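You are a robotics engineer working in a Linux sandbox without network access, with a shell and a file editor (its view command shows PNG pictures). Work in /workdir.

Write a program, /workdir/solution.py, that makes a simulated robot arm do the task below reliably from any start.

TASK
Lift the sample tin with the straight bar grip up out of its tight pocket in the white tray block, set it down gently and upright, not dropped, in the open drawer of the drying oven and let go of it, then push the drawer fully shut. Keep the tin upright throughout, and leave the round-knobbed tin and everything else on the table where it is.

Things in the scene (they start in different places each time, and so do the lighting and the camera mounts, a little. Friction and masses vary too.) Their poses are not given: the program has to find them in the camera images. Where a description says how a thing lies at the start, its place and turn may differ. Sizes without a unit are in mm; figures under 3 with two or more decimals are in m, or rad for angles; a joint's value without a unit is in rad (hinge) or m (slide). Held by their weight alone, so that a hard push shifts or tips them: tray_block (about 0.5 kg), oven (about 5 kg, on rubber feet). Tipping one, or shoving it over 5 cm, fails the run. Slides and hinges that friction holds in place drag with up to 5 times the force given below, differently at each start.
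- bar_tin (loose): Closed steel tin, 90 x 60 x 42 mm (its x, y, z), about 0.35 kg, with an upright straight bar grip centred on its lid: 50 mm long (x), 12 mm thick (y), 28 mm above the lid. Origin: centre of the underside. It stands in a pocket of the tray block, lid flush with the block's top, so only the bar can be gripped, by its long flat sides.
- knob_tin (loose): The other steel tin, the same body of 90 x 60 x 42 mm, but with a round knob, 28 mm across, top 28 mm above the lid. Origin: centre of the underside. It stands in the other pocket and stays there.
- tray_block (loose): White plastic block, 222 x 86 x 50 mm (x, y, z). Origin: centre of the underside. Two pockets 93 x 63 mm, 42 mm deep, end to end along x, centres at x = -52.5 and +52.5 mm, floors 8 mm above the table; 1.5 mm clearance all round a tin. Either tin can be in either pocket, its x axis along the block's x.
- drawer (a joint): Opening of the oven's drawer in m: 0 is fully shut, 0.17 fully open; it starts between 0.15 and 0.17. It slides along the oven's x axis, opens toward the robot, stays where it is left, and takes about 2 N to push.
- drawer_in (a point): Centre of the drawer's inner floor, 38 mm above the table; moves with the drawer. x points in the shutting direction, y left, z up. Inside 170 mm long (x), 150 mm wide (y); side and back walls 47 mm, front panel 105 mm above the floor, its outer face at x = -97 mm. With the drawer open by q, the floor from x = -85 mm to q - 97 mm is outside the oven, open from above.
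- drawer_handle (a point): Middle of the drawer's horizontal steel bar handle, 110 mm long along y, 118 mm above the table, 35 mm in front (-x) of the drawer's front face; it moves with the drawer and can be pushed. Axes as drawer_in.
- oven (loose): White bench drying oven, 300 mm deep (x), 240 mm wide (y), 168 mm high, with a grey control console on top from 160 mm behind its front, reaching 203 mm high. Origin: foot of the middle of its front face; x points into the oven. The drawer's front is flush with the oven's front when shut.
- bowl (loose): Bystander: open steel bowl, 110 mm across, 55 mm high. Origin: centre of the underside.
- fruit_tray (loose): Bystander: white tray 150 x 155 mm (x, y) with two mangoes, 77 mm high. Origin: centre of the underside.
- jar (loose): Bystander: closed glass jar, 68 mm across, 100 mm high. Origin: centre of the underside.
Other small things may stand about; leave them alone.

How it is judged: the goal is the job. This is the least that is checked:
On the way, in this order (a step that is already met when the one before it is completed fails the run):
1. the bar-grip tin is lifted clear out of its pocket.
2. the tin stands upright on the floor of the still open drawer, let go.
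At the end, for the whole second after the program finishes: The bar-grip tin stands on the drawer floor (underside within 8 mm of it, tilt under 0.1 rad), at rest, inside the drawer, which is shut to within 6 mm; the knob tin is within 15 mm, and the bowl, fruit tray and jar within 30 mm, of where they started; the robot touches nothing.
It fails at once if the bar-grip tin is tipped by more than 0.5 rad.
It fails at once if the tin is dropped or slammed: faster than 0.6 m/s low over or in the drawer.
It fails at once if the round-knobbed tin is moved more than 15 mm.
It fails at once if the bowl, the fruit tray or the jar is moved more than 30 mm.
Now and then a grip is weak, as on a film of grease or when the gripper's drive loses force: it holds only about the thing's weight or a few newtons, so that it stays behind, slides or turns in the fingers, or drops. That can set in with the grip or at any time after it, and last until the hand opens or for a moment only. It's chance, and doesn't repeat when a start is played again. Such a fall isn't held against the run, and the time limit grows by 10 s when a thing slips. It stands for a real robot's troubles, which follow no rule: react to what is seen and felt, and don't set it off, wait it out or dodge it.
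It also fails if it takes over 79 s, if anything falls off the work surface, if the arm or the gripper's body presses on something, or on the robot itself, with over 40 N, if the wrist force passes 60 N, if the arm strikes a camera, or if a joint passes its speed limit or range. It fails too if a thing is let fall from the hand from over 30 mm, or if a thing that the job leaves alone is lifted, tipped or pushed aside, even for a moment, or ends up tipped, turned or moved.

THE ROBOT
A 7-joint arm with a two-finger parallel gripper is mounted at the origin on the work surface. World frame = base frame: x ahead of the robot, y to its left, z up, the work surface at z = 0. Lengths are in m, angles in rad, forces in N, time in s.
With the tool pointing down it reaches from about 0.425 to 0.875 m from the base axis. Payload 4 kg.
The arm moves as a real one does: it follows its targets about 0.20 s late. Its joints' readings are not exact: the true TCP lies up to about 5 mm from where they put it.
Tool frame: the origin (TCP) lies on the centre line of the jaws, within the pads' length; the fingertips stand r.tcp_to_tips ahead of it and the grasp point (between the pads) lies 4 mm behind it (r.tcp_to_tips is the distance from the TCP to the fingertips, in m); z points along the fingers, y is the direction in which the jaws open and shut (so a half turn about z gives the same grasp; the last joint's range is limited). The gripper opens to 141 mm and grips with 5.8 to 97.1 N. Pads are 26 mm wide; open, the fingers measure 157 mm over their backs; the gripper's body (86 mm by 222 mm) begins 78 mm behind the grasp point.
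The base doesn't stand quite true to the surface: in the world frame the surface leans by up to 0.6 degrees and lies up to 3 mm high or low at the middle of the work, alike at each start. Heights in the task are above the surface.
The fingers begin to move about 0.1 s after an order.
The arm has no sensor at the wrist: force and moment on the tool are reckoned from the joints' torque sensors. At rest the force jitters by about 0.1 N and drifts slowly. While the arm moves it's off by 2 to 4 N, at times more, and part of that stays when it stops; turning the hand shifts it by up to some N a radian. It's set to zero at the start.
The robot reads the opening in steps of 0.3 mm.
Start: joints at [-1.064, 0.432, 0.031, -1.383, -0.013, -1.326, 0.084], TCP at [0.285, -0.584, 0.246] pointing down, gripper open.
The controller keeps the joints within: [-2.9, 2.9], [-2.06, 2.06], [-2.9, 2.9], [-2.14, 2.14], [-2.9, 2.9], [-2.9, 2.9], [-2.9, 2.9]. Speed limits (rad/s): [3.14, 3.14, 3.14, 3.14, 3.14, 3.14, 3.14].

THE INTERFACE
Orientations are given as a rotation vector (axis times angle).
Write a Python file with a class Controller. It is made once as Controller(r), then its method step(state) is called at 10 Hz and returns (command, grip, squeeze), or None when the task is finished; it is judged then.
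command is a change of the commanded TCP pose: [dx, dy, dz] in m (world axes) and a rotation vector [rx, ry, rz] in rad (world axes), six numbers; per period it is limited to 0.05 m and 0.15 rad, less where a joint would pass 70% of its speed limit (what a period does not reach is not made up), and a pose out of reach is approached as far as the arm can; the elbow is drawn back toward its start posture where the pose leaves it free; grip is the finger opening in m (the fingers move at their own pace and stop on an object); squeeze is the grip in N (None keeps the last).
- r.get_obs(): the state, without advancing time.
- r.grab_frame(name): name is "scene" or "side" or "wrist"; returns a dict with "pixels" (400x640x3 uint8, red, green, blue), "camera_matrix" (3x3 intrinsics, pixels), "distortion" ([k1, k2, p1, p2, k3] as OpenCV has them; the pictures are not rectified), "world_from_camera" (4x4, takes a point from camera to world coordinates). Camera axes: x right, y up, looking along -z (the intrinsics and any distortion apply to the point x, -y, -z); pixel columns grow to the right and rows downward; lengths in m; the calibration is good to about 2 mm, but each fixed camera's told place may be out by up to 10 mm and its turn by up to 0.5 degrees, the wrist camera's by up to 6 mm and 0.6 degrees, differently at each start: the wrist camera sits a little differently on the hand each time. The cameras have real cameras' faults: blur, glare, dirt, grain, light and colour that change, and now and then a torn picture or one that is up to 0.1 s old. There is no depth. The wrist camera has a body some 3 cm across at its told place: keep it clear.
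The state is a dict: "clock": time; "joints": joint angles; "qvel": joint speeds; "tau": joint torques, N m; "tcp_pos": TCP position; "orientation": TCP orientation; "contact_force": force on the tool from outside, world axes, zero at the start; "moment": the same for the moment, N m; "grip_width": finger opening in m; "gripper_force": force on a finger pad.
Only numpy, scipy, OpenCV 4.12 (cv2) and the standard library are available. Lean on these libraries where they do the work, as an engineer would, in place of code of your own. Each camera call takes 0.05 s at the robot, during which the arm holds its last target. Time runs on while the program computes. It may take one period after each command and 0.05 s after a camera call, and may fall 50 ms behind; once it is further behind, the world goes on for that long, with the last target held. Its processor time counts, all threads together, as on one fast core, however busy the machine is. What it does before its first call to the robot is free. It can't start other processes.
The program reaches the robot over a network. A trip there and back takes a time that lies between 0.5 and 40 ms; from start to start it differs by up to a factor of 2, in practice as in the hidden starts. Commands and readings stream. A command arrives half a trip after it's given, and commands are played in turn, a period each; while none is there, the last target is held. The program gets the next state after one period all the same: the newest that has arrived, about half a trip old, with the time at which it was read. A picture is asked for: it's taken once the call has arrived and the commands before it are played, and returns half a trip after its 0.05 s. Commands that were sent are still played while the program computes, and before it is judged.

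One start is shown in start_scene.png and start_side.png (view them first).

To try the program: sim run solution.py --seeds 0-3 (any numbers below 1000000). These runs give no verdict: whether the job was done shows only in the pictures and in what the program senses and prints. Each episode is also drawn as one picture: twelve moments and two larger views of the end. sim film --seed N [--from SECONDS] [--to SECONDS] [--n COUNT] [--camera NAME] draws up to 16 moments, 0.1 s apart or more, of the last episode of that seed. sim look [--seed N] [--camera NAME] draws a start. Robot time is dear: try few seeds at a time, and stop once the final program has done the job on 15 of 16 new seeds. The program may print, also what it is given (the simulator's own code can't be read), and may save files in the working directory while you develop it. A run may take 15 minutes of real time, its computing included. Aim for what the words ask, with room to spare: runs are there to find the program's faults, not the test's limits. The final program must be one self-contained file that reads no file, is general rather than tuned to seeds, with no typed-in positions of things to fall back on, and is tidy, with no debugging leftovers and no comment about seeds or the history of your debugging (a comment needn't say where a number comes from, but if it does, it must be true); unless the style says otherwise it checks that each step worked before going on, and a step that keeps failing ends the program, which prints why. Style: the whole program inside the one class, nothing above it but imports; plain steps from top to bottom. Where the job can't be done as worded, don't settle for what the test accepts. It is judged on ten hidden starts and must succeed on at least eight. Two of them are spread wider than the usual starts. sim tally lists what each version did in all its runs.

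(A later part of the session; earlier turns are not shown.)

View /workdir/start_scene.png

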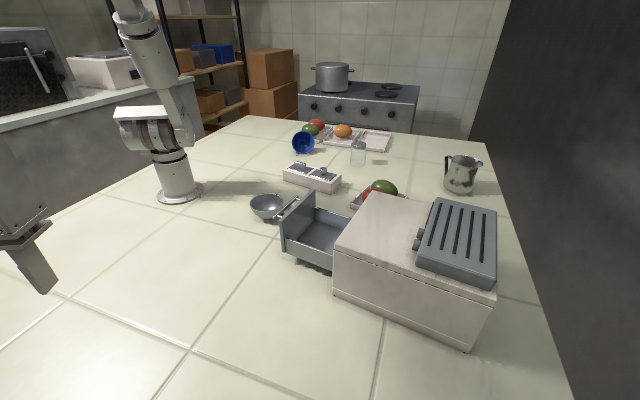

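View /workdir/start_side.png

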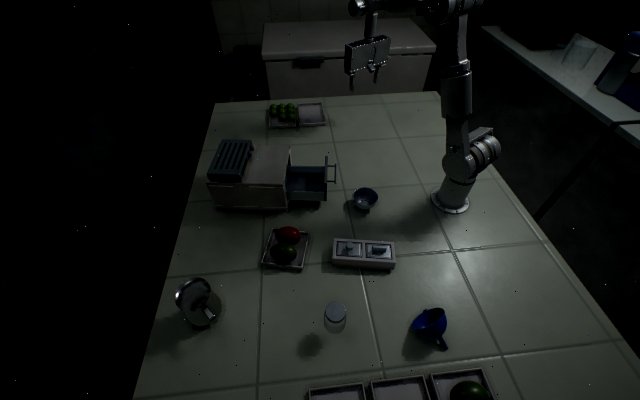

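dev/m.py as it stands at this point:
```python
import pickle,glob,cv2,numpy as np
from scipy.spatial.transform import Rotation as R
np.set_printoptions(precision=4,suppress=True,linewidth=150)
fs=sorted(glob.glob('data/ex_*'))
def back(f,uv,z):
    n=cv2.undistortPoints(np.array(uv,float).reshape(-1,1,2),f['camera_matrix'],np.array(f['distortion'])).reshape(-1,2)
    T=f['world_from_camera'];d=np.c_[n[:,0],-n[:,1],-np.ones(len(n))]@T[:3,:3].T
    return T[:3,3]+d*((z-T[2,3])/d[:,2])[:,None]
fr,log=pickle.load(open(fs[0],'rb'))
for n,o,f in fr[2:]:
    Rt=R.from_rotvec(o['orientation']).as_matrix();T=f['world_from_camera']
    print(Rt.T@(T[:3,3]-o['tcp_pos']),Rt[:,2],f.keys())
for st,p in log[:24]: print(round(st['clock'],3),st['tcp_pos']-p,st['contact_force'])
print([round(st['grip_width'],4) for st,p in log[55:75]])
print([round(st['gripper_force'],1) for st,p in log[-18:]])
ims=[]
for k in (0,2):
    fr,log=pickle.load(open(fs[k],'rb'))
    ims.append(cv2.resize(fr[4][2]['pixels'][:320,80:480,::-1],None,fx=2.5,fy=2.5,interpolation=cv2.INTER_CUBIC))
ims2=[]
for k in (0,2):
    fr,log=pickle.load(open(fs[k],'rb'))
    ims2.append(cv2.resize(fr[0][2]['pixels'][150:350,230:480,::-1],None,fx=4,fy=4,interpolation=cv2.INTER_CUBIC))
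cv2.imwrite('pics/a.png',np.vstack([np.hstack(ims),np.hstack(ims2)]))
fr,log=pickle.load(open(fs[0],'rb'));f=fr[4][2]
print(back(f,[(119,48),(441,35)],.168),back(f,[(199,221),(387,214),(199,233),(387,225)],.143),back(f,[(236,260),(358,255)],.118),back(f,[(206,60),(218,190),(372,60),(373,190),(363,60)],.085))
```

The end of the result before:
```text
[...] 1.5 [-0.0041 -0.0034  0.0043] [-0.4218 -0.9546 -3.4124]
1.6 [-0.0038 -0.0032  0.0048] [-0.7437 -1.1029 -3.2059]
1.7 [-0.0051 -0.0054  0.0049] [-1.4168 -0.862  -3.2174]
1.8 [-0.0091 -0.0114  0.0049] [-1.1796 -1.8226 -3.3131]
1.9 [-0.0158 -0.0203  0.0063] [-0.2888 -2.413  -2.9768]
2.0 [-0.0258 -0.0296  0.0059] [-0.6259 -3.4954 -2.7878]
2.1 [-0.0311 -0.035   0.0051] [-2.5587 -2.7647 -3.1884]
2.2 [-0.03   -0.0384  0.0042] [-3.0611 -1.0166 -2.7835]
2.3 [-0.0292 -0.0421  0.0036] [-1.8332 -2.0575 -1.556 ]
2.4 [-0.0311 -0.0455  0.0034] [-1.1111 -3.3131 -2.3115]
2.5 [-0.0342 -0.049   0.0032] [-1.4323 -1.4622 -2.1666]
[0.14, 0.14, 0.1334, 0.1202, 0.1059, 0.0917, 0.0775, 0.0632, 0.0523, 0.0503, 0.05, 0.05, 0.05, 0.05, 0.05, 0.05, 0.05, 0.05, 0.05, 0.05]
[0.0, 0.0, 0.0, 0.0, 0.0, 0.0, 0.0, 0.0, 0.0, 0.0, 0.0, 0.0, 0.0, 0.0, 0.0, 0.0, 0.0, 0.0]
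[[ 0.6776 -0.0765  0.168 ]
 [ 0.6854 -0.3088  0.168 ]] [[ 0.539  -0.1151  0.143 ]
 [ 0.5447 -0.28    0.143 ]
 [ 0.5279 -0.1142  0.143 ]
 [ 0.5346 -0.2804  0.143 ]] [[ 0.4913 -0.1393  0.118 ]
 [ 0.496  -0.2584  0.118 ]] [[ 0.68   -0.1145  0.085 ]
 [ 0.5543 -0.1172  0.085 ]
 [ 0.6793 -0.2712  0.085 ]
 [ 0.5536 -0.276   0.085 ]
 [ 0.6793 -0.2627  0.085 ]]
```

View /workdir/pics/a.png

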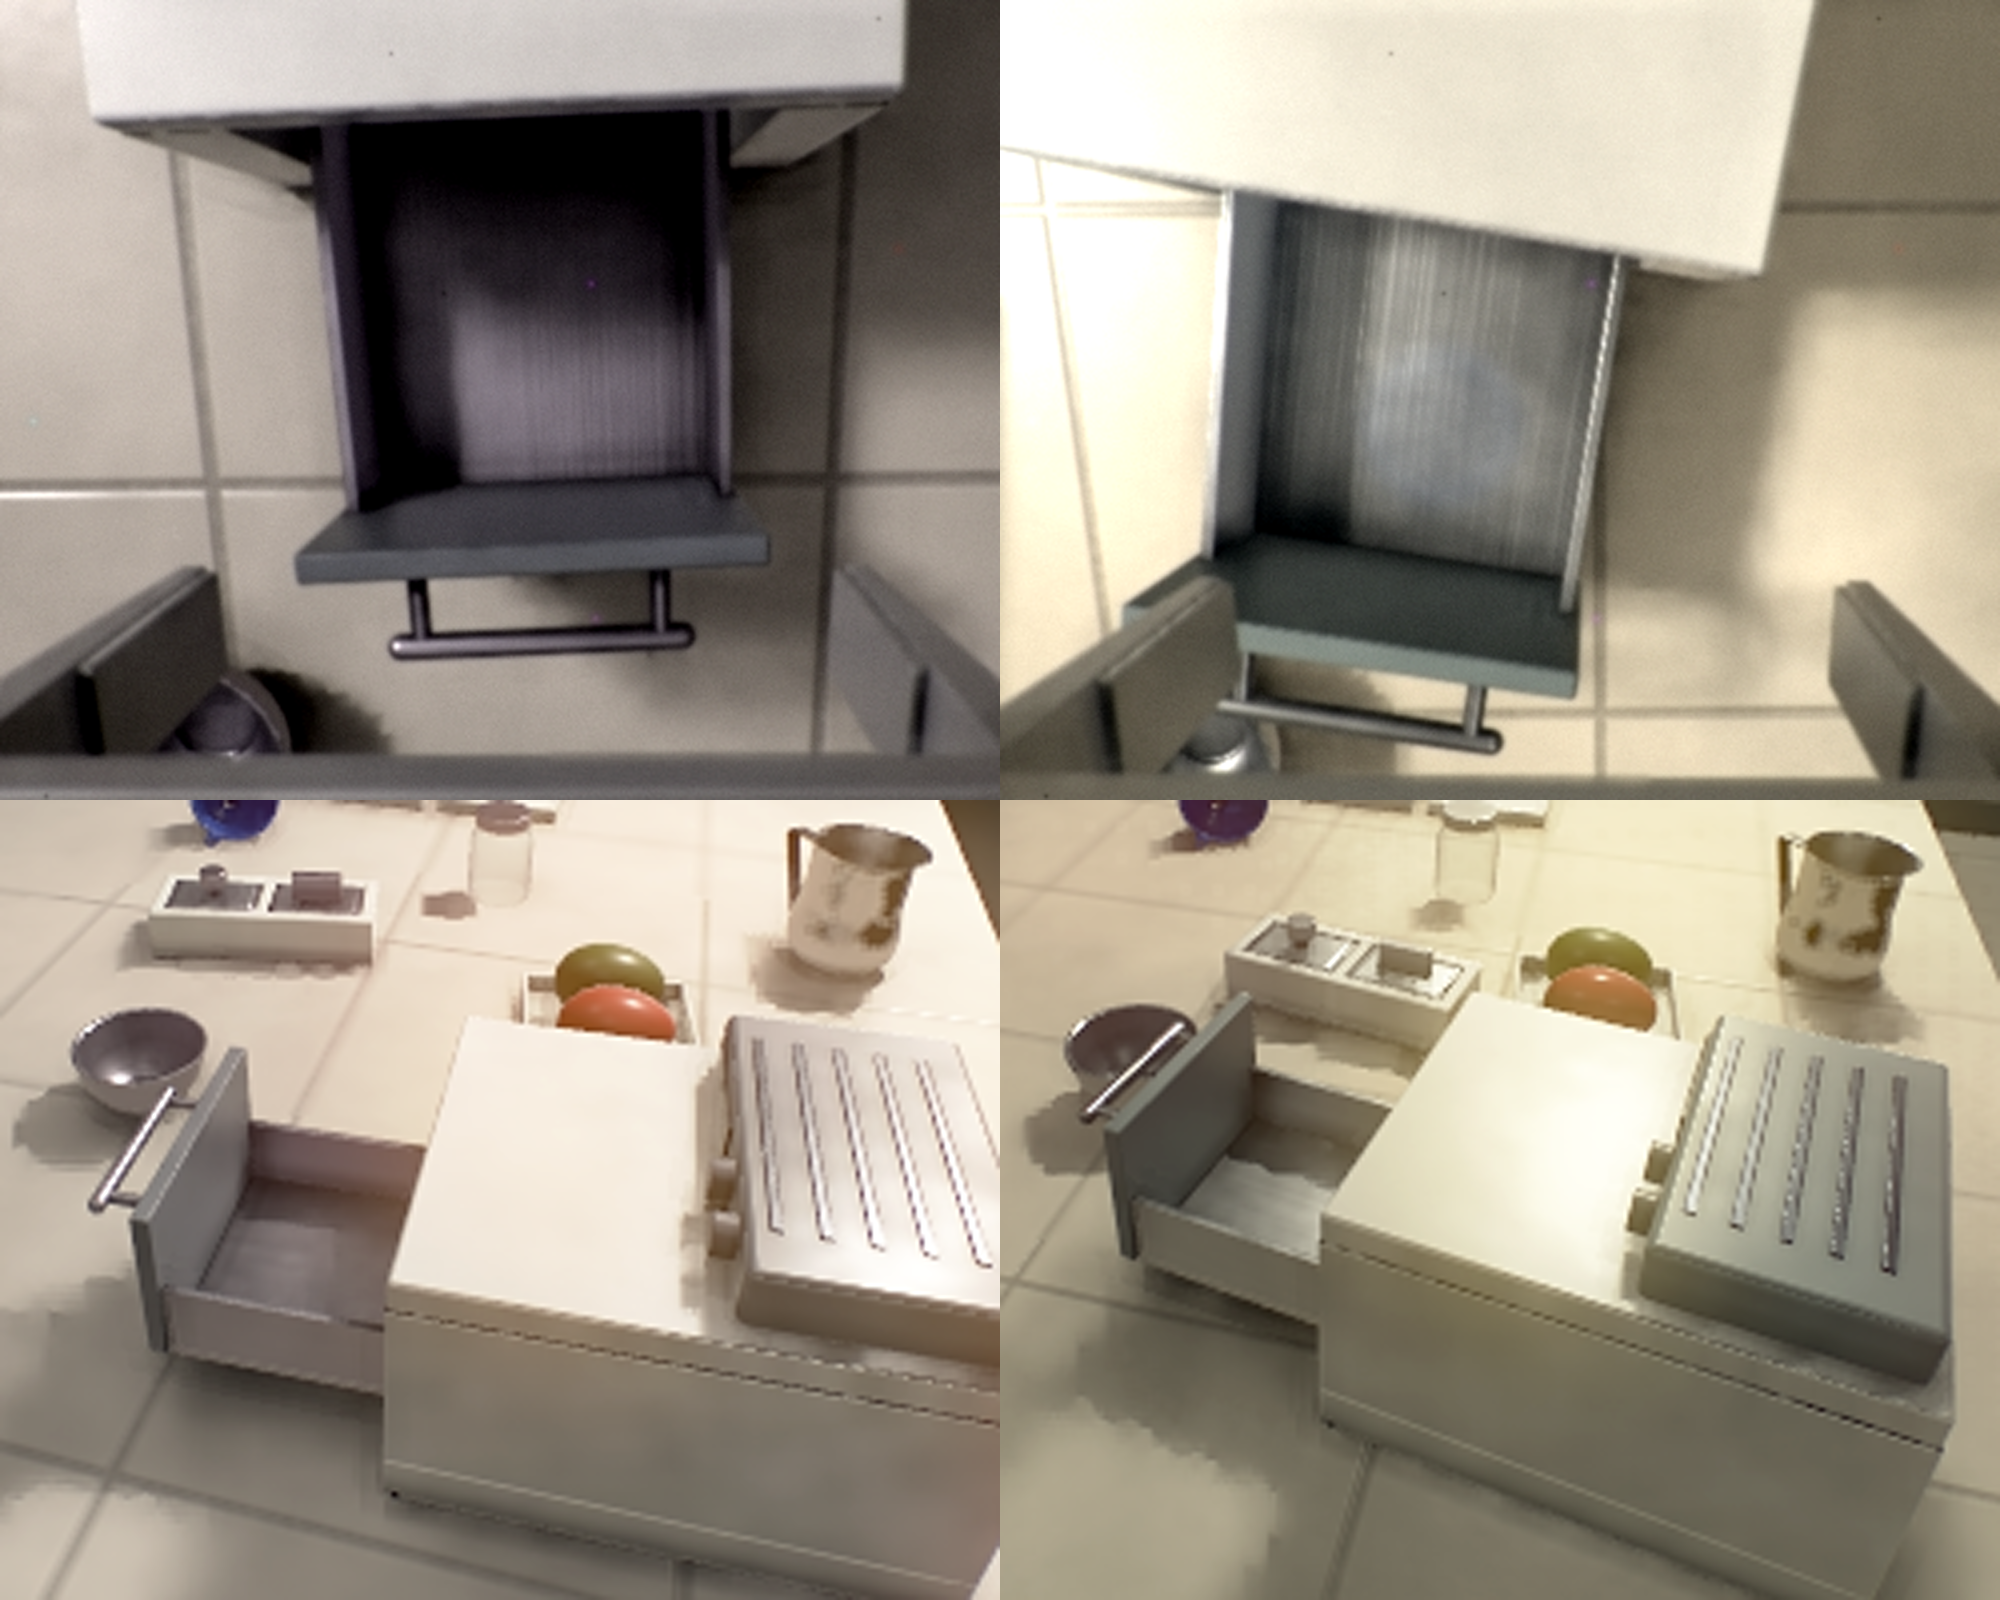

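```bash
cd /workdir; cat > dev/per.py <<'E'
import cv2
import numpy as np
from scipy.optimize import least_squares
from scipy.spatial.transform import Rotation


class Controller:
    @staticmethod
    def outline(x0, x1, y0, y1, z, dark=0, slides=0):
        c = [(x0, y0), (x0, y1), (x1, y1), (x1, y0)]
        return [(*c[i], *c[(i + 1) % 4], z, dark, slides) for i in range(4)]

    def build_models(self):
        box = self.outline
        self.pockets = box(-99, -6, -31.5, 31.5, 50, 1) + box(6, 99, -31.5, 31.5, 50, 1)
        self.tray = self.pockets + box(-111, 111, -43, 43, 50)
        self.handle = [(-40, -55, -40, 55, 118, 0, 1), (-30, -35, -30, 35, 118, 0, 1)]
        self.drawer = self.handle + [
            (0, -85, 0, 85, 143, 0, 1), (12, -85, 12, 85, 143, 0, 1),
            (0, 85, 12, 85, 143, 0, 1), (0, -85, 12, -85, 143, 0, 1),
            (25, 79, 135, 79, 85, 0, 1), (25, -79, 135, -79, 85, 0, 1),
            (0, 120, 0, -120, 168, 1, 0), (0, 120, 150, 120, 168, 0, 0), (0, -120, 150, -120, 168, 0, 0)]
        self.oven = self.drawer + box(160, 295, -110, 110, 203)

    @staticmethod
    def place(model, pose):
        m = np.array(model, float)
        ends = np.stack([m[:, [0, 1, 4]], m[:, [2, 3, 4]]], 1) / 1000
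        ends[:, :, 0] -= pose[4] * m[:, 6:7]
        return ends @ Rotation.from_euler("z", pose[3]).as_matrix().T + pose[:3]

    @staticmethod
    def chop(model, length):
        pieces = []
        for x0, y0, x1, y1, *rest in model:
            n = max(1, round(np.hypot(x1 - x0, y1 - y0) / length))
            p = np.linspace((x0, y0), (x1, y1), n + 1)
            pieces += [(*p[i], *p[i + 1], *rest) for i in range(n)]
        return np.array(pieces)

    def make_view(self, frames, name):
        frame = frames[-1]
        gray = np.median([f["pixels"].mean(2, dtype=np.float32) for f in frames], 0)
        K = np.array(frame["camera_matrix"])
        gray = cv2.undistort(cv2.medianBlur(gray, 3) if name=="x" else gray, K, np.array(frame["distortion"]))
        free = np.zeros(gray.shape, np.float32)
        free[4:-4, 4:-4] = 1
        if name == "wrist":
            free[275:] = free[212:, :188] = free[212:, 392:] = 0
        return dict(gray=gray, free=free, K=K, pose=np.array(frame["world_from_camera"]), wrist=name == "wrist")

    def projection(self, view, mount=None):
        pose = view["pose"]
        if view["wrist"]:
            mount = self.mount if mount is None else mount
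            shift = np.eye(4)
            shift[:3, :3] = Rotation.from_rotvec(mount[3:]).as_matrix()
            shift[:3, 3] = mount[:3]
            pose = pose @ shift
        return view["K"] @ np.diag([1, -1, -1]) @ np.linalg.inv(pose)[:3]

    def project(self, view, points, mount=None):
        P = self.projection(view, mount)
        p = points @ P[:, :3].T + P[:, 3]
        return p[..., :2] / p[..., 2:]

    def edge_map(self, view, corner, z, cell, size):
        H = self.projection(view) @ np.array([[cell, 0, corner[0]], [0, cell, corner[1]], [0, 0, z], [0, 0, 1]])
        flags = cv2.INTER_LINEAR | cv2.WARP_INVERSE_MAP
        top = cv2.warpPerspective(view["gray"], H, size, flags=flags, borderMode=cv2.BORDER_REPLICATE)
        free = cv2.warpPerspective(view["free"], H, size, flags=flags)
        top = cv2.GaussianBlur(top, (0, 0), 0.8)
        gx, gy = (cv2.Sobel(top, cv2.CV_32F, i, 1 - i, scale=1 / 8) for i in (1, 0))
        level = cv2.blur(top, (15, 15))
        floor = 0.4 + 0.05 * np.minimum(level, 275 - level)
        weight = free / (gx * gx + gy * gy + floor * floor)
        return cv2.merge([(gx * gx - gy * gy) * weight, 2 * gx * gy * weight])

    def search(self, views, model, guess, span, yaws, cell, slack=1):
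        pieces = self.chop(model, 1000 * cell)
        reach = int(np.linalg.norm(self.place(pieces, np.array([0, 0, 0, 0, guess[4]]))[..., :2], axis=2).max() / cell) + 2
        half = np.ceil(np.array(span) / cell).astype(int)
        corner = guess[:2] - (half + reach) * cell
        size = tuple(2 * (half + reach) + 1)
        heights = np.unique(pieces[:, 4])
        maps = [[self.edge_map(v, corner, guess[2] + h / 1000, cell, size) for h in heights] for v in views]
        best = (-1, None)
        self.dbg=[]
        for yaw in yaws:
            ends = self.place(pieces, np.array([0, 0, 0, yaw, guess[4]]))
            at = np.round(ends.mean(1)[:, :2] / cell).astype(int) + reach
            along = ends[:, 1] - ends[:, 0]
            angle = 2 * np.arctan2(along[:, 0], -along[:, 1])
            total = 0
            for layers in maps:
                score = 0
                for h, layer in zip(heights, layers):
                    on = pieces[:, 4] == h
                    lo, hi = at[on].min(0), at[on].max(0)
                    stencil = np.zeros((*(hi - lo + 1)[::-1], 2), np.float32)
                    stencil[at[on, 1] - lo[1], at[on, 0] - lo[0]] = np.c_[np.cos(angle[on]), np.sin(angle[on])]
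                    part = layer[lo[1]:hi[1] + 2 * half[1] + 1, lo[0]:hi[0] + 2 * half[0] + 1]
                    score = score + cv2.matchTemplate(part, stencil, cv2.TM_CCORR)
                total = total + (cv2.dilate(score, np.ones((slack, slack))) + 0.1 * score) / 1.1
            _, peak, _, cell_at = cv2.minMaxLoc(total / (len(pieces) * len(views)))
            self.dbg.append(total / (len(pieces) * len(views)))
            if peak > best[0]:
                best = peak, np.r_[guess[:2] + (cell_at - half) * cell, guess[2], yaw, guess[4]]
        return best
E
cat > dev/t1.py <<'E'
import sys,time;sys.path.insert(0,'dev')
from per import *
import pickle,glob
cv2.setNumThreads(1)
np.set_printoptions(precision=3,suppress=True,linewidth=150)
c=Controller();c.build_models();c.mount=np.zeros(6)
tops=[]
def second(c):
    m=np.max(c.dbg,0);_,p,_,a=cv2.minMaxLoc(m);cv2.circle(m,a,15,-1,-1);return round(float(m.max()),2)
for f in sorted(glob.glob('data/start_*')):
    o,fr=pickle.load(open(f,'rb'))
    vs=[c.make_view([fr[n]],n) for n in('scene','side')]
    t=time.time()
    s,p=c.search(vs,c.tray,np.array([.55,0,0,0,0]),(.35,.65),np.arange(-np.pi/2,np.pi/2,.08),.003,5);t1=time.time();a=second(c)
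    s2,p2=c.search(vs,c.oven,np.array([.7,0,0,0,.16]),(.3,.6),np.arange(-1,1.01,.05),.004,5)
    print(round(s,2),a,p,round(t1-t,2),round(s2,2),second(c),p2,round(time.time()-t1,2))
    v=vs[0];s2,p2=c.search([v],c.oven[:-4],p2,(.03,.03),p2[3]+np.arange(-.1,.1,.01),.002)
    cs,sn=np.cos(p2[3]),np.sin(p2[3])
    H=c.projection(v)@np.array([[cs,-sn,0,p2[0]],[sn,cs,0,p2[1]],[0,0,1,0],[0,0,0,1]])@np.array([[.0005,0,.12],[0,.0005,-.15],[0,0,.203],[0,0,1]])
    tops.append(cv2.warpPerspective(v['gray'],H,(400,600),flags=cv2.WARP_INVERSE_MAP|cv2.INTER_CUBIC))
cv2.imwrite('pics/a.png',np.vstack([np.hstack(tops[:4]),np.hstack(tops[4:])]))
E
python3 dev/t1.py
```

View /workdir/pics/a.png

```text
0.66 0.38 [0.514 0.369 0.    0.029 0.   ] 1.11 0.55 0.24 [ 0.66 -0.18  0.    0.2   0.16] 2.62
0.64 0.36 [0.52  0.21  0.    0.029 0.   ] 1.02 0.52 0.23 [ 0.612 -0.256  0.    -0.2    0.16 ] 2.42
0.61 0.35 [0.418 0.261 0.    0.189 0.   ] 1.05 0.52 0.25 [ 0.684 -0.192  0.     0.05   0.16 ] 2.39
0.52 0.27 [ 0.547  0.189  0.    -0.211  0.   ] 1.05 0.56 0.27 [ 0.66  -0.144  0.    -0.15   0.16 ] 2.39
0.61 0.37 [0.424 0.372 0.    0.269 0.   ] 1.01 0.57 0.23 [ 0.66 -0.24  0.   -0.15  0.16] 2.32
0.6 0.32 [ 0.442  0.294  0.    -0.371  0.   ] 1.02 0.5 0.24 [ 0.616 -0.296  0.    -0.05   0.16 ] 2.39
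0.64 0.36 [0.559 0.111 0.    0.269 0.   ] 0.95 0.52 0.25 [ 0.696 -0.124  0.    -0.1    0.16 ] 2.5
0.62 0.42 [0.484 0.273 0.    0.109 0.   ] 1.05 0.61 0.27 [ 0.604 -0.136  0.    -0.05   0.16 ] 2.35
[ WARN:0@29.299] global loadsave.cpp:1063 imwrite_ Unsupported depth image for selected encoder is fallbacked to CV_8U.
```

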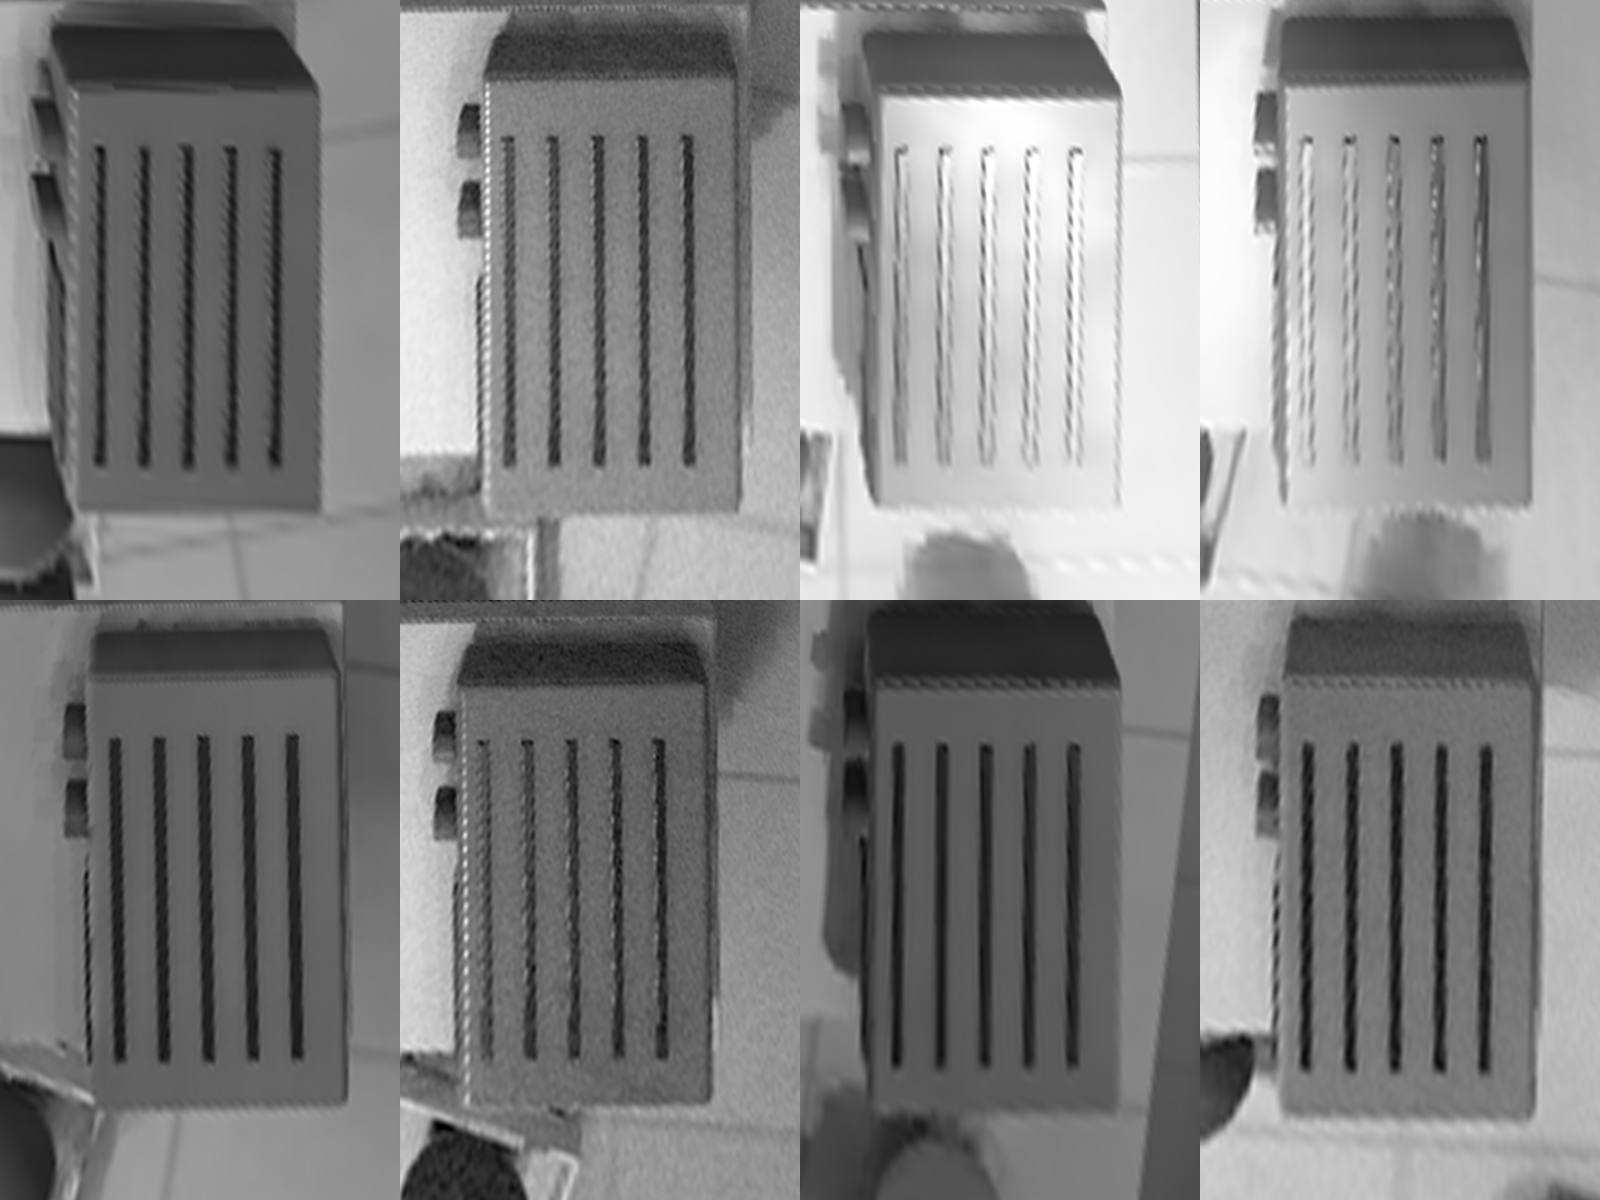

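```bash
cd /workdir; cat > solution.py <<'E'
import cv2
import numpy as np
from scipy.optimize import least_squares
from scipy.spatial.transform import Rotation


class Controller:
    """Moves the bar-grip tin from the tray block into the oven's drawer and shuts the drawer.

    Things are found by matching models of their level edges to the pictures.
    A pose is (x, y, z, yaw, drawer opening, roll, pitch) in m and rad.
    A model is a list of edges (x0, y0, x1, y1, z, dark, slides) in mm: `dark` marks an edge that
    is darker on its right, seen from above, and `slides` one that moves with the drawer.
    """

    PERIOD = 0.1
    WIDE, NARROW = 0.14, 0.036      # finger openings for looking and for straddling the bar
    SQUEEZE = 35.0
    BAR_WIDTH = 0.012
    LID_HEIGHT = 0.042
    POCKET_FLOOR = 0.008
    DRAWER_FLOOR = 0.038
    TIP_CLEARANCE = 0.006           # fingertips above the lid when gripping
    LOOK_HEIGHT = 0.19
    COLLISION_FORCE = 25.0
    TRIES = 4

    class Failure(Exception):
        """A step cannot be made to work."""

    def __init__(self, r):
        cv2.setNumThreads(1)
        self.r = r
        self.build_models()
        self.mount = np.zeros(6)    # the wrist camera's shift and turn from its told pose
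        self.opening = self.WIDE
        self.state = r.get_obs()
        self.job = self.run()

    def step(self, state):
        self.state = state
        try:
            return next(self.job, None)
        except self.Failure as why:
            print(f"Stopped at {state['clock']:.1f} s: {why}")
            return None

    # ------------------------------------------------------------------ the job

    def run(self):
        yield from self.survey()
        oven_views = yield from self.look_at_oven()
        tin = yield from self.locate_tins()
        self.locate_oven(oven_views)
        for _ in range(self.TRIES):
            if (yield from self.pick_up(tin)) and (yield from self.carry()) and (yield from self.set_down()):
                break
            print(f"The tin is not held at {self.state['clock']:.1f} s; looking for it.")
            tin = yield from self.find_lost_tin()
            if self.stands_in_drawer(tin):
                print("The tin slipped into the drawer and stands upright there.")
                break
        else:
            raise self.Failure("the tin keeps slipping out of the fingers")
        for _ in range(self.TRIES):
            yield from self.push_drawer()
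            if (yield from self.drawer_is_shut()):
                print(f"Done at {self.state['clock']:.1f} s.")
                return
        raise self.Failure("the drawer does not shut")

    def survey(self):
        """Find the tray block and the oven roughly, with the fixed cameras."""
        for _ in range(self.TRIES):
            yield from self.wait(2)
            views = [self.look("scene"), self.look("side")]
            tray_score, self.tray = self.search(views, self.tray_edges, self.pose(0.55, 0), (0.35, 0.65),
                                                np.arange(-np.pi / 2, np.pi / 2, 0.09), 0.003, slack=5)
            oven_score, self.oven = self.search(views, self.oven_edges, self.pose(0.7, 0, opening=0.16), (0.3, 0.6),
                                                np.arange(-0.98, 1, 0.07), 0.005, slack=3)
            if min(tray_score, oven_score) > 0.3:
                yield from self.wait(1)
                self.accept_position()
                return
        raise self.Failure("the fixed cameras do not show the tray block and the oven")

    def look_at_oven(self):
        """Take two wrist pictures of the open drawer."""
        yaw, opening = self.oven[3:5]
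        first = self.at(self.oven, 0.02 - opening, -0.04, 0.29)
        second = self.at(self.oven, 0.01 - opening, 0.04, 0.26)
        yield from self.move([self.target + [0, 0, 0.03], first], yaw - 0.2, speed=0.4)
        views = [self.look("wrist")]
        yield from self.move([second], yaw + 0.1)
        return views + [self.look("wrist")]

    def locate_oven(self, views):
        """Measure the oven and its drawer in the pictures taken before, now that the camera is calibrated."""
        yaws = self.oven[3] + np.arange(-0.12, 0.13, 0.02)
        guesses = [self.pose(*self.oven[:2], self.tray[2], opening=q) for q in np.arange(0.148, 0.174, 0.004)]
        _, rough = max((self.search(views, self.drawer_edges, g, (0.035, 0.035), yaws, 0.002) for g in guesses),
                       key=lambda found: found[0])
        support, self.oven = self.fit(views, self.drawer_edges, rough, (0.01, 0.01, 0.004, 0.05, 0.01, 0.008, 0.008))
        if support < 0.35:
            raise self.Failure("the drawer cannot be made out in the wrist pictures")

    def locate_tins(self):
        """Measure the tray block, calibrate the wrist camera on it, and return the bar tin's pose.

        Turning the hand between the pictures tells the camera's mounting error from the block's place.
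        """
        views = []
        for turns in ((-0.6, 0.6, 0.0), (0.3, -0.3)):
            yaw = self.nearest_yaw(self.tray[3], self.oven[3])
            spot = self.at(self.pose(*self.tray[:2], yaw=yaw), -0.02, 0, self.LOOK_HEIGHT)
            for turn in turns:
                over = np.r_[spot[:2], max(self.target[2] - 0.02, spot[2])]
                yield from self.move([over, spot], yaw + turn, speed=0.4)
                views.append(self.look("wrist"))
            _, rough = self.search(views, self.tray_edges, self.tray, (0.035, 0.035),
                                   yaw + np.arange(-0.14, 0.15, 0.02), 0.0015, slack=5)
            support, self.tray = self.fit(views, self.pocket_edges, rough,
                                          (0.02, 0.02, 0.004, 0.05, 1e-6, 0.008, 0.008), calibrate=True)
            tins = [self.pose(*self.at(self.tray, x, 0, self.POCKET_FLOOR), self.tray[3]) for x in (-0.0525, 0.0525)]
            barness = [self.likeness(views, self.bar_edges, t) - self.likeness(views, self.knob_edges, t) for t in tins]
            if support > 0.5 and abs(barness[0] - barness[1]) > 0.12:
                self.knob_tin = tins[np.argmin(barness)]
                return tins[np.argmax(barness)]
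        raise self.Failure("the two tins cannot be made out in the wrist pictures")

    def pick_up(self, tin):
        """Grip the bar and lift the tin straight up, clear of a pocket. Return whether it came along."""
        grasp = self.at(tin, 0, 0, self.LID_HEIGHT + self.TIP_CLEARANCE + self.r.tcp_to_tips)
        yaw = self.nearest_yaw(tin[3], self.oven[3])
        self.opening = self.NARROW
        yield from self.move([np.r_[grasp[:2], self.target[2] - 0.01], grasp + [0, 0, 0.035]], yaw,
                             lean=self.lean_to_reach(grasp), speed=0.15)
        if (yield from self.creep([0, 0, -1], 0.035, 0.025, 8.0)):
            if self.target[2] > grasp[2] + 0.008:
                return False
            yield from self.move([self.target + [0, 0, 0.003]])
        yield from self.set_fingers(0.0)
        if not self.holding():
            return False
        self.hang = self.target[2] - tin[2]
        yield from self.move([self.target + [0, 0, 0.05]], speed=0.05, carrying=True, settle=False)
        return self.holding()

    def carry(self):
        """Bring the tin over the drawer. Return whether it is still held."""
        middle = (0.012 - self.oven[4]) / 2
        side = self.relative(self.oven, self.target)[1]
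        # From beside the oven the tin can stay low and pass between the front panel and the oven.
        height = self.hang + (0.115 if abs(side) > 0.175 else 0.195)
        lane = self.at(self.oven, middle, np.clip(side, -0.18, 0.18), height)
        yield from self.move([np.r_[self.target[:2], lane[2]]], speed=0.15, carrying=True, settle=False)
        yield from self.move([lane, self.at(self.oven, middle, 0, height)], self.oven[3], carrying=True, settle=False)
        return self.holding()

    def set_down(self):
        """Lower the tin until the drawer's floor is felt and let go. Return whether it was held till then."""
        floor = self.oven[2] + self.DRAWER_FLOOR + self.hang
        # The slow part starts high enough for a tin that has slid down in the fingers.
        yield from self.move([np.r_[self.target[:2], floor + 0.026]], speed=0.12, carrying=True, settle=False)
        touched = yield from self.creep([0, 0, -1], 0.04, 0.014, 5.0, carrying=True)
        if not self.holding():
            return False
        if not touched:
            raise self.Failure("the drawer's floor is not felt under the tin")
        yield from self.set_fingers(self.NARROW)
        yield from self.move([np.r_[self.target[:2], self.LOOK_HEIGHT]], speed=0.15, settle=False)
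        return True

    def find_lost_tin(self):
        """Look around where the tin left the fingers and return its pose."""
        lost_at = self.state["tcp_pos"].copy()
        yield from self.set_fingers(self.NARROW)
        yield from self.move([np.r_[self.target[:2], 0.22]], settle=False)
        self.opening = self.WIDE
        yaw = self.yaw
        views = []
        for aside in (-1, 1, 0):
            spot = self.at(self.pose(*lost_at[:2], yaw=yaw), -0.02, 0.04 * aside, 0.22)
            yield from self.move([spot], yaw, lean=0.0)
            views.append(self.look("wrist"))
            if len(views) < 2:
                continue
            rests = self.tray[2] + np.array([0.004, self.DRAWER_FLOOR, 0.05])
            _, rough = max((self.search(views, self.tin_edges, self.pose(*lost_at[:2], z), (0.12, 0.15),
                                        np.arange(0, np.pi, 0.08), 0.002) for z in rests), key=lambda found: found[0])
            support, tin = self.fit(views, self.tin_edges, rough, (0.01, 0.01, 0.01, 0.1, 1e-6, 0.05, 0.05))
            if support > 0.5:
                return tin
        raise self.Failure("the tin has slipped and is not seen standing upright")

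    def stands_in_drawer(self, tin):
        x, y, z = self.relative(self.oven, tin[:3])
        return 0.035 < x + self.oven[4] < 0.16 and abs(y) < 0.055 and abs(z - self.DRAWER_FLOOR) < 0.012

    def push_drawer(self):
        """Push the handle with the side of the closed fingers until the drawer's stop is felt."""
        shut = -0.053               # TCP x with the finger's side against the handle of the shut drawer
        height = 0.114
        start = self.at(self.oven, shut - self.oven[4] - 0.018, 0, height)
        ahead = self.at(self.oven, 1, 0, 0) - self.oven[:3]
        self.opening = 0.0
        yield from self.move([np.r_[start[:2], self.LOOK_HEIGHT]], self.oven[3], lean=self.lean_to_reach(start))
        yield from self.move([start], speed=0.1, settle=False)
        yield from self.move([self.at(self.oven, shut - 0.012, 0, height)], speed=0.08, settle=False)
        self.stop_felt = yield from self.creep(ahead, 0.026, 0.008, 8.0)
        self.pushed_to = shut - self.relative(self.oven, self.state["tcp_pos"])[0]
        back = self.target - 0.02 * ahead
        yield from self.move([back], speed=0.1, settle=False)
        yield from self.move([np.r_[back[:2], 0.24]], settle=False)

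    def drawer_is_shut(self):
        """Check the push: the stop was felt where it belongs, and the handle is seen at the oven's front."""
        self.opening = self.WIDE
        yield from self.move([self.at(self.oven, -0.10, 0, 0.25)], lean=0.0)
        yield from self.set_fingers(self.WIDE)
        views = [self.look("wrist")]
        guess = self.oven.copy()
        guess[4] = max(self.pushed_to, 0.0)
        _, seen = self.fit(views, self.front_edges, guess, (0.003, 0.003, 0.001, 0.01, 0.01, 0.001, 0.001))
        self.oven = seen
        return self.stop_felt and seen[4] < 0.004

    # ------------------------------------------------------------------ moving

    def accept_position(self):
        """Take the resting arm's pose as the commanded one."""
        self.target = self.state["tcp_pos"].copy()
        self.attitude = Rotation.from_rotvec(self.state["orientation"])
        forward = self.attitude.apply([1, 0, 0])
        self.yaw, self.lean = np.arctan2(forward[1], forward[0]), -np.arcsin(forward[2])

    def order(self, shift=(0, 0, 0), turn=(0, 0, 0)):
        return np.r_[shift, turn].astype(float), self.opening, self.SQUEEZE

    def wait(self, periods):
        for _ in range(periods):
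            yield self.order()

    def settle(self):
        yield from self.wait(3)
        for _ in range(10):
            before = self.state
            yield self.order()
            turned = Rotation.from_rotvec(self.state["orientation"]) * Rotation.from_rotvec(before["orientation"]).inv()
            if np.linalg.norm(self.state["tcp_pos"] - before["tcp_pos"]) < 0.0005 and turned.magnitude() < 0.003:
                return

    def set_fingers(self, opening):
        self.opening = opening
        for waited in range(20):
            before = self.state["grip_width"]
            yield self.order()
            if waited >= 2 and abs(self.state["grip_width"] - before) < 0.0005:
                return

    def holding(self):
        return abs(self.state["grip_width"] - self.BAR_WIDTH) < 0.005

    def move(self, points, yaw=None, lean=None, speed=0.25, carrying=False, settle=True):
        """Move smoothly through the points while turning the hand; when carrying, stop if the tin is lost."""
        self.yaw = self.yaw if yaw is None else yaw
        self.lean = self.lean if lean is None else lean
        goal = Rotation.from_euler("ZYX", [self.yaw, self.lean, np.pi])
        turn = (goal * self.attitude.inv()).as_rotvec()
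        path = np.array([self.target, *points])
        marks = np.r_[0, np.cumsum(np.linalg.norm(np.diff(path, axis=0), axis=1) + 1e-9)]
        duration = max(1.5 * marks[-1] / speed, 1.5 * np.linalg.norm(turn) / 1.3, 0.5)
        time = np.linspace(0, 1, int(np.ceil(duration / self.PERIOD)) + 1)
        done = time * time * (3 - 2 * time)
        free_force = self.state["contact_force"]
        for share, part in zip(done[1:], np.diff(done)):
            if carrying and not self.holding():
                return
            if np.linalg.norm(self.state["contact_force"] - free_force) > self.COLLISION_FORCE:
                yield self.order(self.state["tcp_pos"] - self.target)
                raise self.Failure("the hand ran into something")
            point = np.array([np.interp(share * marks[-1], marks, axis) for axis in path.T])
            shift, self.target = point - self.target, point
            self.attitude = Rotation.from_rotvec(turn * part) * self.attitude
            yield self.order(shift, turn * part)
        if settle:
            yield from self.settle()
            if np.linalg.norm(self.state["tcp_pos"] - self.target) > 0.003:
                self.target = self.state["tcp_pos"].copy()

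    def creep(self, direction, distance, speed, force, carrying=False):
        """Advance slowly until the resistance rises by `force`. Return whether it did."""
        direction = np.array(direction, float)
        steps = int(np.ceil(distance / (speed * self.PERIOD)))
        resistance = []
        for count in range(steps + 4):
            if carrying and not self.holding():
                return False
            resistance.append(-self.state["contact_force"] @ direction)
            if resistance[-1] - np.median(resistance) > force:
                shift = direction * ((self.state["tcp_pos"] - self.target) @ direction)
                self.target = self.target + shift
                yield self.order(shift)
                return True
            shift = direction * distance / steps * (count < steps)
            self.target = self.target + shift
            yield self.order(shift)
        return False

    @staticmethod
    def lean_to_reach(point):
        """Lean of the hand, wrist outward, that brings a low point near the base within reach."""
        return float(np.clip((0.44 - np.hypot(*point[:2])) / 0.4, 0, 0.25))

    @staticmethod
    def nearest_yaw(yaw, wanted):
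        """Of the two yaws half a turn apart, the one nearer to `wanted`."""
        return wanted + (yaw - wanted + np.pi / 2) % np.pi - np.pi / 2

    # ------------------------------------------------------------------ geometry

    @staticmethod
    def pose(x, y, z=0.0, yaw=0.0, opening=0.0):
        return np.array([x, y, z, yaw, opening, 0.0, 0.0])

    @staticmethod
    def axes(pose):
        return Rotation.from_euler("ZYX", pose[[3, 6, 5]]).as_matrix()

    def at(self, pose, x, y, z):
        return pose[:3] + self.axes(pose) @ [x, y, z]

    def relative(self, pose, point):
        return (point - pose[:3]) @ self.axes(pose)

    def build_models(self):
        def outline(corners, z, dark=0):
            return [(*a, *b, z, dark, 0) for a, b in zip(corners, corners[1:] + corners[:1])]

        def rectangle(x0, x1, half_width, z, dark=0):
            return outline([(x0, -half_width), (x0, half_width), (x1, half_width), (x1, -half_width)], z, dark)

        self.pocket_edges = rectangle(-99, -6, 31.5, 50, dark=1) + rectangle(6, 99, 31.5, 50, dark=1)
        self.tray_edges = self.pocket_edges + rectangle(-111, 111, 43, 50)
        self.bar_edges = rectangle(-25, 25, 6, 70)
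        self.knob_edges = outline([(14 * np.cos(a), 14 * np.sin(a)) for a in np.arange(16) * np.pi / 8], 70)
        self.tin_edges = rectangle(-45, 45, 30, 42) + 2 * self.bar_edges
        handle = [(-40, -55, -40, 55, 118, 0, 1), (-30, -35, -30, 35, 118, 0, 1)]
        oven_top = [(0, 120, 0, -120, 168, 0, 0), (0, 120, 150, 120, 168, 0, 0), (0, -120, 150, -120, 168, 0, 0)]
        panel = [(*edge[:6], 1) for edge in rectangle(0, 12, 85, 143)]
        walls = [(25, y, 135, y, 85, 0, 1) for y in (-79, 79)]
        self.front_edges = handle + oven_top
        self.drawer_edges = self.front_edges + panel + walls
        self.oven_edges = self.drawer_edges + rectangle(160, 283, 107, 203)

    @staticmethod
    def chop(model, length):
        """Cut a model's edges into pieces of about `length` mm."""
        pieces = []
        for x0, y0, x1, y1, *rest in model:
            count = max(1, round(np.hypot(x1 - x0, y1 - y0) / length))
            cuts = np.linspace((x0, y0), (x1, y1), count + 1)
            pieces += [(*a, *b, *rest) for a, b in zip(cuts, cuts[1:])]
        return np.array(pieces)

    def place(self, pieces, pose):
        """World positions of both ends of each piece."""
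        ends = np.stack([pieces[:, [0, 1, 4]], pieces[:, [2, 3, 4]]], 1) / 1000
        ends[:, :, 0] -= pose[4] * pieces[:, 6:7]
        return ends @ self.axes(pose).T + pose[:3]

    # ------------------------------------------------------------------ seeing

    def look(self, camera):
        """An undistorted grey picture; the median of three frames removes grain and torn ones."""
        frames = [self.r.grab_frame(camera) for _ in range(3)]
        a, b, c = (cv2.cvtColor(f["pixels"], cv2.COLOR_RGB2GRAY) for f in frames)
        median = np.maximum(np.minimum(a, b), np.minimum(np.maximum(a, b), c)).astype(np.float32)
        matrix = np.array(frames[1]["camera_matrix"])
        grey = cv2.undistort(median, matrix, np.array(frames[1]["distortion"]))
        clear = np.zeros_like(grey)
        clear[4:-4, 4:-4] = 1
        if camera == "wrist":       # the gripper's body and its open fingers hide these parts
            clear[275:] = clear[212:, :188] = clear[212:, 392:] = 0
        return dict(camera=camera, grey=grey, clear=clear, matrix=matrix, pose=np.array(frames[1]["world_from_camera"]))

    @staticmethod
    def projection(view, mount):
        """The 3x4 matrix from world points to pixels."""
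        correction = np.eye(4)
        if view["camera"] == "wrist":
            correction[:3, :3] = cv2.Rodrigues(mount[3:])[0]
            correction[:3, 3] = mount[:3]
        return view["matrix"] @ np.diag([1, -1, -1]) @ np.linalg.inv(view["pose"] @ correction)[:3]

    def project(self, view, points, mount):
        matrix = self.projection(view, mount)
        image = points @ matrix[:, :3].T + matrix[:, 3]
        return image[..., :2] / image[..., 2:]

    def edge_map(self, view, corner, z, cell, size):
        """Edge directions (as doubled angles, length 0 to 1) in a plan view of the plane at height z."""
        plane = np.array([[cell, 0, corner[0]], [0, cell, corner[1]], [0, 0, z], [0, 0, 1]])
        warp = self.projection(view, self.mount) @ plane
        flags = cv2.INTER_LINEAR | cv2.WARP_INVERSE_MAP
        plan = cv2.warpPerspective(view["grey"], warp, size, flags=flags, borderMode=cv2.BORDER_REPLICATE)
        clear = cv2.warpPerspective(view["clear"], warp, size, flags=flags)
        plan = cv2.GaussianBlur(plan, (0, 0), 0.8)
        gx, gy = (cv2.Sobel(plan, cv2.CV_32F, i, 1 - i, scale=1 / 8) for i in (1, 0))
        weight = clear / (gx * gx + gy * gy + self.faint(cv2.blur(plan, (15, 15))) ** 2)
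        return cv2.merge([(gx * gx - gy * gy) * weight, 2 * gx * gy * weight])

    @staticmethod
    def faint(level):
        """Slope of a just noticeable edge; contrast fades toward both black and white."""
        return 0.4 + 0.04 * np.minimum(level, 275 - level)

    def search(self, views, model, guess, span, yaws, cell, slack=1):
        """Try all places within `span` of the guess and all `yaws`; return the best score (to 1) and pose.

        The views may disagree by about `slack` cells.
        """
        pieces = self.chop(model, 1000 * cell)
        extent = np.linalg.norm(self.place(pieces, self.pose(0, 0, opening=guess[4]))[..., :2], axis=2).max()
        reach = int(extent / cell) + 2
        half = np.ceil(np.array(span) / cell).astype(int)
        corner, size = guess[:2] - (half + reach) * cell, tuple(2 * (half + reach) + 1)
        heights = np.unique(pieces[:, 4])
        maps = [[self.edge_map(v, corner, guess[2] + h / 1000, cell, size) for v in views] for h in heights]
        if slack == 1:
            maps = [[sum(layers)] for layers in maps]
        best = -np.inf, None
        for yaw in yaws:
            ends = self.place(pieces, self.pose(0, 0, 0, yaw, guess[4]))
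            cells = np.round(ends.mean(1)[:, :2] / cell).astype(int) + reach
            along = ends[:, 1] - ends[:, 0]
            angle = 2 * np.arctan2(along[:, 0], -along[:, 1])
            scores = 0
            for height, layers in zip(heights, maps):
                level = pieces[:, 4] == height
                low, high = cells[level].min(0), cells[level].max(0)
                stencil = np.zeros((*(high - low + 1)[::-1], 2), np.float32)
                np.add.at(stencil, tuple((cells[level] - low).T[::-1]), np.c_[np.cos(angle), np.sin(angle)][level])
                window = np.s_[low[1]:high[1] + 2 * half[1] + 1, low[0]:high[0] + 2 * half[0] + 1]
                scores = scores + np.array([cv2.matchTemplate(m[window], stencil, cv2.TM_CCORR) for m in layers])
            total = sum(0.9 * cv2.dilate(s, np.ones((slack, slack))) + 0.1 * s for s in scores)
            _, score, _, spot = cv2.minMaxLoc(total / (len(pieces) * len(views)))
            if score > best[0]:
                best = score, self.pose(*(guess[:2] + (spot - half) * cell), guess[2], yaw, guess[4])
        return best

    def likeness(self, views, model, pose):
        """How well the model shows at this pose."""
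        return self.search(views, model, pose, (0.002, 0.002), [pose[3]], 0.001)[0]

    def find_edges(self, view, pieces, pose, mount, radius):
        """For the pieces in view, the best edge within `radius` pixels: piece, normal, distance, weight."""
        ends = self.project(view, self.place(pieces, pose), mount)
        along = ends[:, 1] - ends[:, 0]
        normal = np.c_[-along[:, 1], along[:, 0]] / np.linalg.norm(along, axis=1)[:, None]
        offsets = np.arange(-radius - 1, radius + 1.01, 0.25)
        points = ends[:, :1] + np.linspace(0.1, 0.9, 7)[:, None] * along[:, None]
        grid = (points[:, :, None] + offsets[:, None] * normal[:, None, None]).astype(np.float32)
        grey, clear = (cv2.remap(view[key], grid.reshape(len(pieces), -1, 2), None, cv2.INTER_LINEAR)
                       .reshape(grid.shape[:3]) for key in ("grey", "clear"))
        profile = grey.mean(1)
        slope = (profile[:, :-8] - profile[:, 8:]) / 2
        slope = np.where(pieces[:, 5:6] > 0, np.maximum(slope, 0), np.abs(slope))
        offsets = offsets[4:-4]
        peaks = np.zeros(slope.shape, bool)
        peaks[:, 1:-1] = (slope[:, 1:-1] >= slope[:, :-2]) & (slope[:, 1:-1] > slope[:, 2:])
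        slope = slope * peaks
        pick = np.argmax(slope * np.exp(-(offsets / radius) ** 2), 1)
        strength = slope[np.arange(len(pieces)), pick]
        weight = strength / np.hypot(strength, self.faint(profile.mean(1)))
        distance = np.sum(ends.mean(1) * normal, 1) + offsets[pick]
        seen = clear.min((1, 2)) > 0.99
        return pieces[seen], normal[seen], distance[seen], weight[seen]

    def fit(self, views, model, guess, spread, calibrate=False):
        """Refine a pose, known to about `spread`; return the share of the model's edges met, and the pose.

        Besides the pose, the unknowns are the wrist camera's mounting error, if `calibrate`,
        and the pixels by which a bright surface blooms over a dark edge.
        """
        pieces = self.chop(model, 12)
        mount_spread = [0.003] * 3 + [0.005] * 3 if calibrate else [1e-7] * 6
        centre = np.r_[guess, np.zeros(6) if calibrate else self.mount, 0]
        scale = np.r_[spread, mount_spread, 0.7]

        def misses(x, edges):
            values = centre + scale * x
            result = []
            for view, (seen, normal, distance, _) in zip(views, edges):
                middle = self.project(view, self.place(seen, values[:7]).mean(1), values[7:13])
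                result.append(np.sum(middle * normal, 1) + values[13] * seen[:, 5] - distance)
            return np.concatenate(result)

        def residuals(x, edges, weight, tolerance):
            miss = misses(x, edges) / tolerance
            return np.r_[weight * np.sign(miss) * np.sqrt(np.log1p(miss * miss)), x]

        x = np.zeros(len(centre))
        for radius in (9, 7, 5, 3, 3):
            values = centre + scale * x
            edges = [self.find_edges(view, pieces, values[:7], values[7:13], radius) for view in views]
            weight = np.concatenate([found[3] for found in edges])
            if len(weight) < 8:
                return 0.0, guess
            x = least_squares(residuals, x, args=(edges, weight, radius / 4), max_nfev=8).x
        values = centre + scale * x
        if calibrate:
            self.mount = values[7:13]
        return np.mean((np.abs(misses(x, edges)) < 1.5) & (weight > 0.5)), values[:7]
E
cat > dev/mk.py <<'E'
# builds dev/dbg.py = solution + logging subclass
import sys
src=open('solution.py').read().replace('class Controller:','class Base:')
extra=open(sys.argv[1]).read() if len(sys.argv)>1 else ''
open('dev/dbg.py','w').write(src+'''
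import pickle,time
np.set_printoptions(precision=4,suppress=True,linewidth=170)
class Controller(Base):
    def __init__(s,r):
        s.log=[];s.calls=[];s.views=[];s.quiet=0;super().__init__(r)
    def step(s,st):
        out=super().step(st)
        names=[];g=s.job
        while g is not None and g.gi_frame is not None: names.append(g.gi_code.co_name);g=g.gi_yieldfrom
        s.log.append((st,getattr(s,'target',np.zeros(3)).copy(),names))
        if out is None:
            fn='/workdir/data/run_%d.pkl'%(time.time()*1000);print(fn)
            pickle.dump(dict(log=s.log,calls=s.calls,views=s.views,mount=s.mount,tray=s.tray,oven=s.oven,knob=getattr(s,'knob_tin',None)),open(fn,'wb'))
        return out
    def look(s,c):
        v=super().look(c);v['t']=s.state['clock'];s.views.append(v);return v
    def fit(s,views,model,guess,*a,**k):
        t=time.process_time();o=super().fit(views,model,guess,*a,**k)
        print('%.1f fit'%s.state['clock'],round(o[0],2),o[1],'d',(o[1]-guess)[:3],s.mount if k else '',round(time.process_time()-t,2))
        s.calls.append((list(views),model,guess,o,s.mount));return o
    def likeness(s,*a):
        o=super().likeness(*a);print('   like',round(o,2),end='');return o
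    def search(s,views,model,guess,span,*a,**k):
        o=super().search(views,model,guess,span,*a,**k)
        if span[0]>.1: print('search',round(o[0],2),o[1][:4])
        return o
    def creep(s,d,dist,*a,**k):
        p=s.target.copy();o=yield from super().creep(d,dist,*a,**k)
        print('\\n%.1f creep'%s.state['clock'],o,round(float((s.target-p)@d),4),'of',dist);return o
'''+extra)
E
cat > dev/show.py <<'E'
import sys,pickle,glob;sys.path.insert(0,'.')
from solution import *
c=Controller.__new__(Controller);c.build_models()
def draw(v,model,pose,mount):
    g=v['grey'];g=255*(np.clip(g,0,255)/np.percentile(g,99.5)).clip(0,1)**.7
    im=cv2.cvtColor(g.astype(np.uint8),cv2.COLOR_GRAY2BGR)[:310,80:540];im=cv2.resize(im,None,fx=2,fy=2,interpolation=cv2.INTER_CUBIC)
    for e in c.project(v,c.place(c.chop(model,6),pose).mean(1),mount):
        cv2.circle(im,tuple((((e-[80,0])*2+.5)*8).astype(int)),10,(0,0,255),-1,cv2.LINE_AA,3)
    return cv2.resize(im,None,fx=.7,fy=.7,interpolation=cv2.INTER_AREA)
if __name__=='__main__':
    rows=[]
    for f in sys.argv[1:]:
        d=pickle.load(open(f,'rb'));r=[draw(v[-1],m,o[1],mt) for v,m,g,o,mt in d['calls']]
        while len(r)%3: r.append(r[0]*0)
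        rows+=[np.hstack(r[i:i+3]) for i in range(0,len(r),3)]
    cv2.imwrite('pics/a.png',np.vstack(rows))
E
cat > dev/tr.py <<'E'
import sys,pickle,numpy as np
np.set_printoptions(precision=1,suppress=True,linewidth=170)
d=pickle.load(open(sys.argv[1],'rb'));a,b=map(float,sys.argv[2:4])
for st,p,n in d['log']:
    if a<=st['clock']<=b: print('%.2f'%st['clock'],st['tcp_pos']*1e3,(p-st['tcp_pos'])*1e3,st['contact_force'],'%.1f %.1f'%(st['grip_width']*1e3,st['gripper_force']),'/'.join(n[1:]))
E
python3 dev/mk.py; sim run dev/dbg.py --seeds 0-1
```

```text
seed 0: ran (41.13 s, 2.62 s of it while the program computed)
  peaks (forces smoothed over 0.04 s; joint_speed as a share of its limit): {'wrist_N': 13.68, 'joint_speed': 0.39}
  printed:
    search 0.66 [0.52   0.213  0.     0.0492]
    search 0.53 [ 0.615 -0.25   0.    -0.21 ]
    13.3 fit 1.0 [ 0.5199  0.2    -0.0024  0.0379 -0.      0.002   0.0038] d [ 0.0029  0.0005 -0.0024] [-0.0014  0.0025  0.002   0.0035 -0.0013 -0.001 ] 0.14
       like 0.03   like 0.45   like 0.66   like -0.013.3 fit 0.74 [ 0.6151 -0.2682 -0.0068 -0.1884  0.1651 -0.0108 -0.0058] d [ 0.0001 -0.0022 -0.0044]  0.17
    
    18.4 creep False 0.035 of 0.035
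    
    26.6 creep True 0.0225 of 0.04
    
    36.9 creep True 0.0151 of 0.026
    39.6 fit 0.79 [ 0.6168 -0.2677 -0.0067 -0.1801 -0.0012 -0.0108 -0.0058] d [0.0017 0.0005 0.0001]  0.08
    Done at 39.6 s.
    /workdir/data/run_1799224453821.pkl
seed 1: ran (43.12 s, 2.52 s of it while the program computed)
  peaks (forces smoothed over 0.04 s; joint_speed as a share of its limit): {'wrist_N': 17.63, 'joint_speed': 0.42}
  printed:
    search 0.69 [0.514  0.369  0.     0.0492]
    search 0.67 [ 0.665 -0.18   0.     0.21 ]
    13.6 fit 1.0 [ 0.5119  0.3696 -0.0023  0.0458 -0.      0.0007  0.0006] d [ 0.0024 -0.0024 -0.0023] [ 0.003   0.002   0.0018  0.0022 -0.0016  0.0002] 0.14
       like 0.72   like 0.02   like -0.11   like 0.6613.6 fit 0.82 [ 0.655  -0.1774 -0.0065  0.1832  0.1556 -0.0119 -0.0103] d [ 0.     -0.0014 -0.0042]  0.16
    
    18.3 creep False 0.035 of 0.035
    
    26.9 creep True 0.0192 of 0.04
    
    38.2 creep True 0.0143 of 0.026
    41.6 fit 0.83 [ 0.6567 -0.176  -0.0072  0.1809  0.0004 -0.0119 -0.0103] d [ 0.0017  0.0014 -0.0007]  0.09
    Done at 41.6 s.
    /workdir/data/run_1799224456735.pkl
seed 0 drawn, picture: /workdir/pics/film_14_0.png
seed 1 drawn, picture: /workdir/pics/film_14_1.png
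2 run
```

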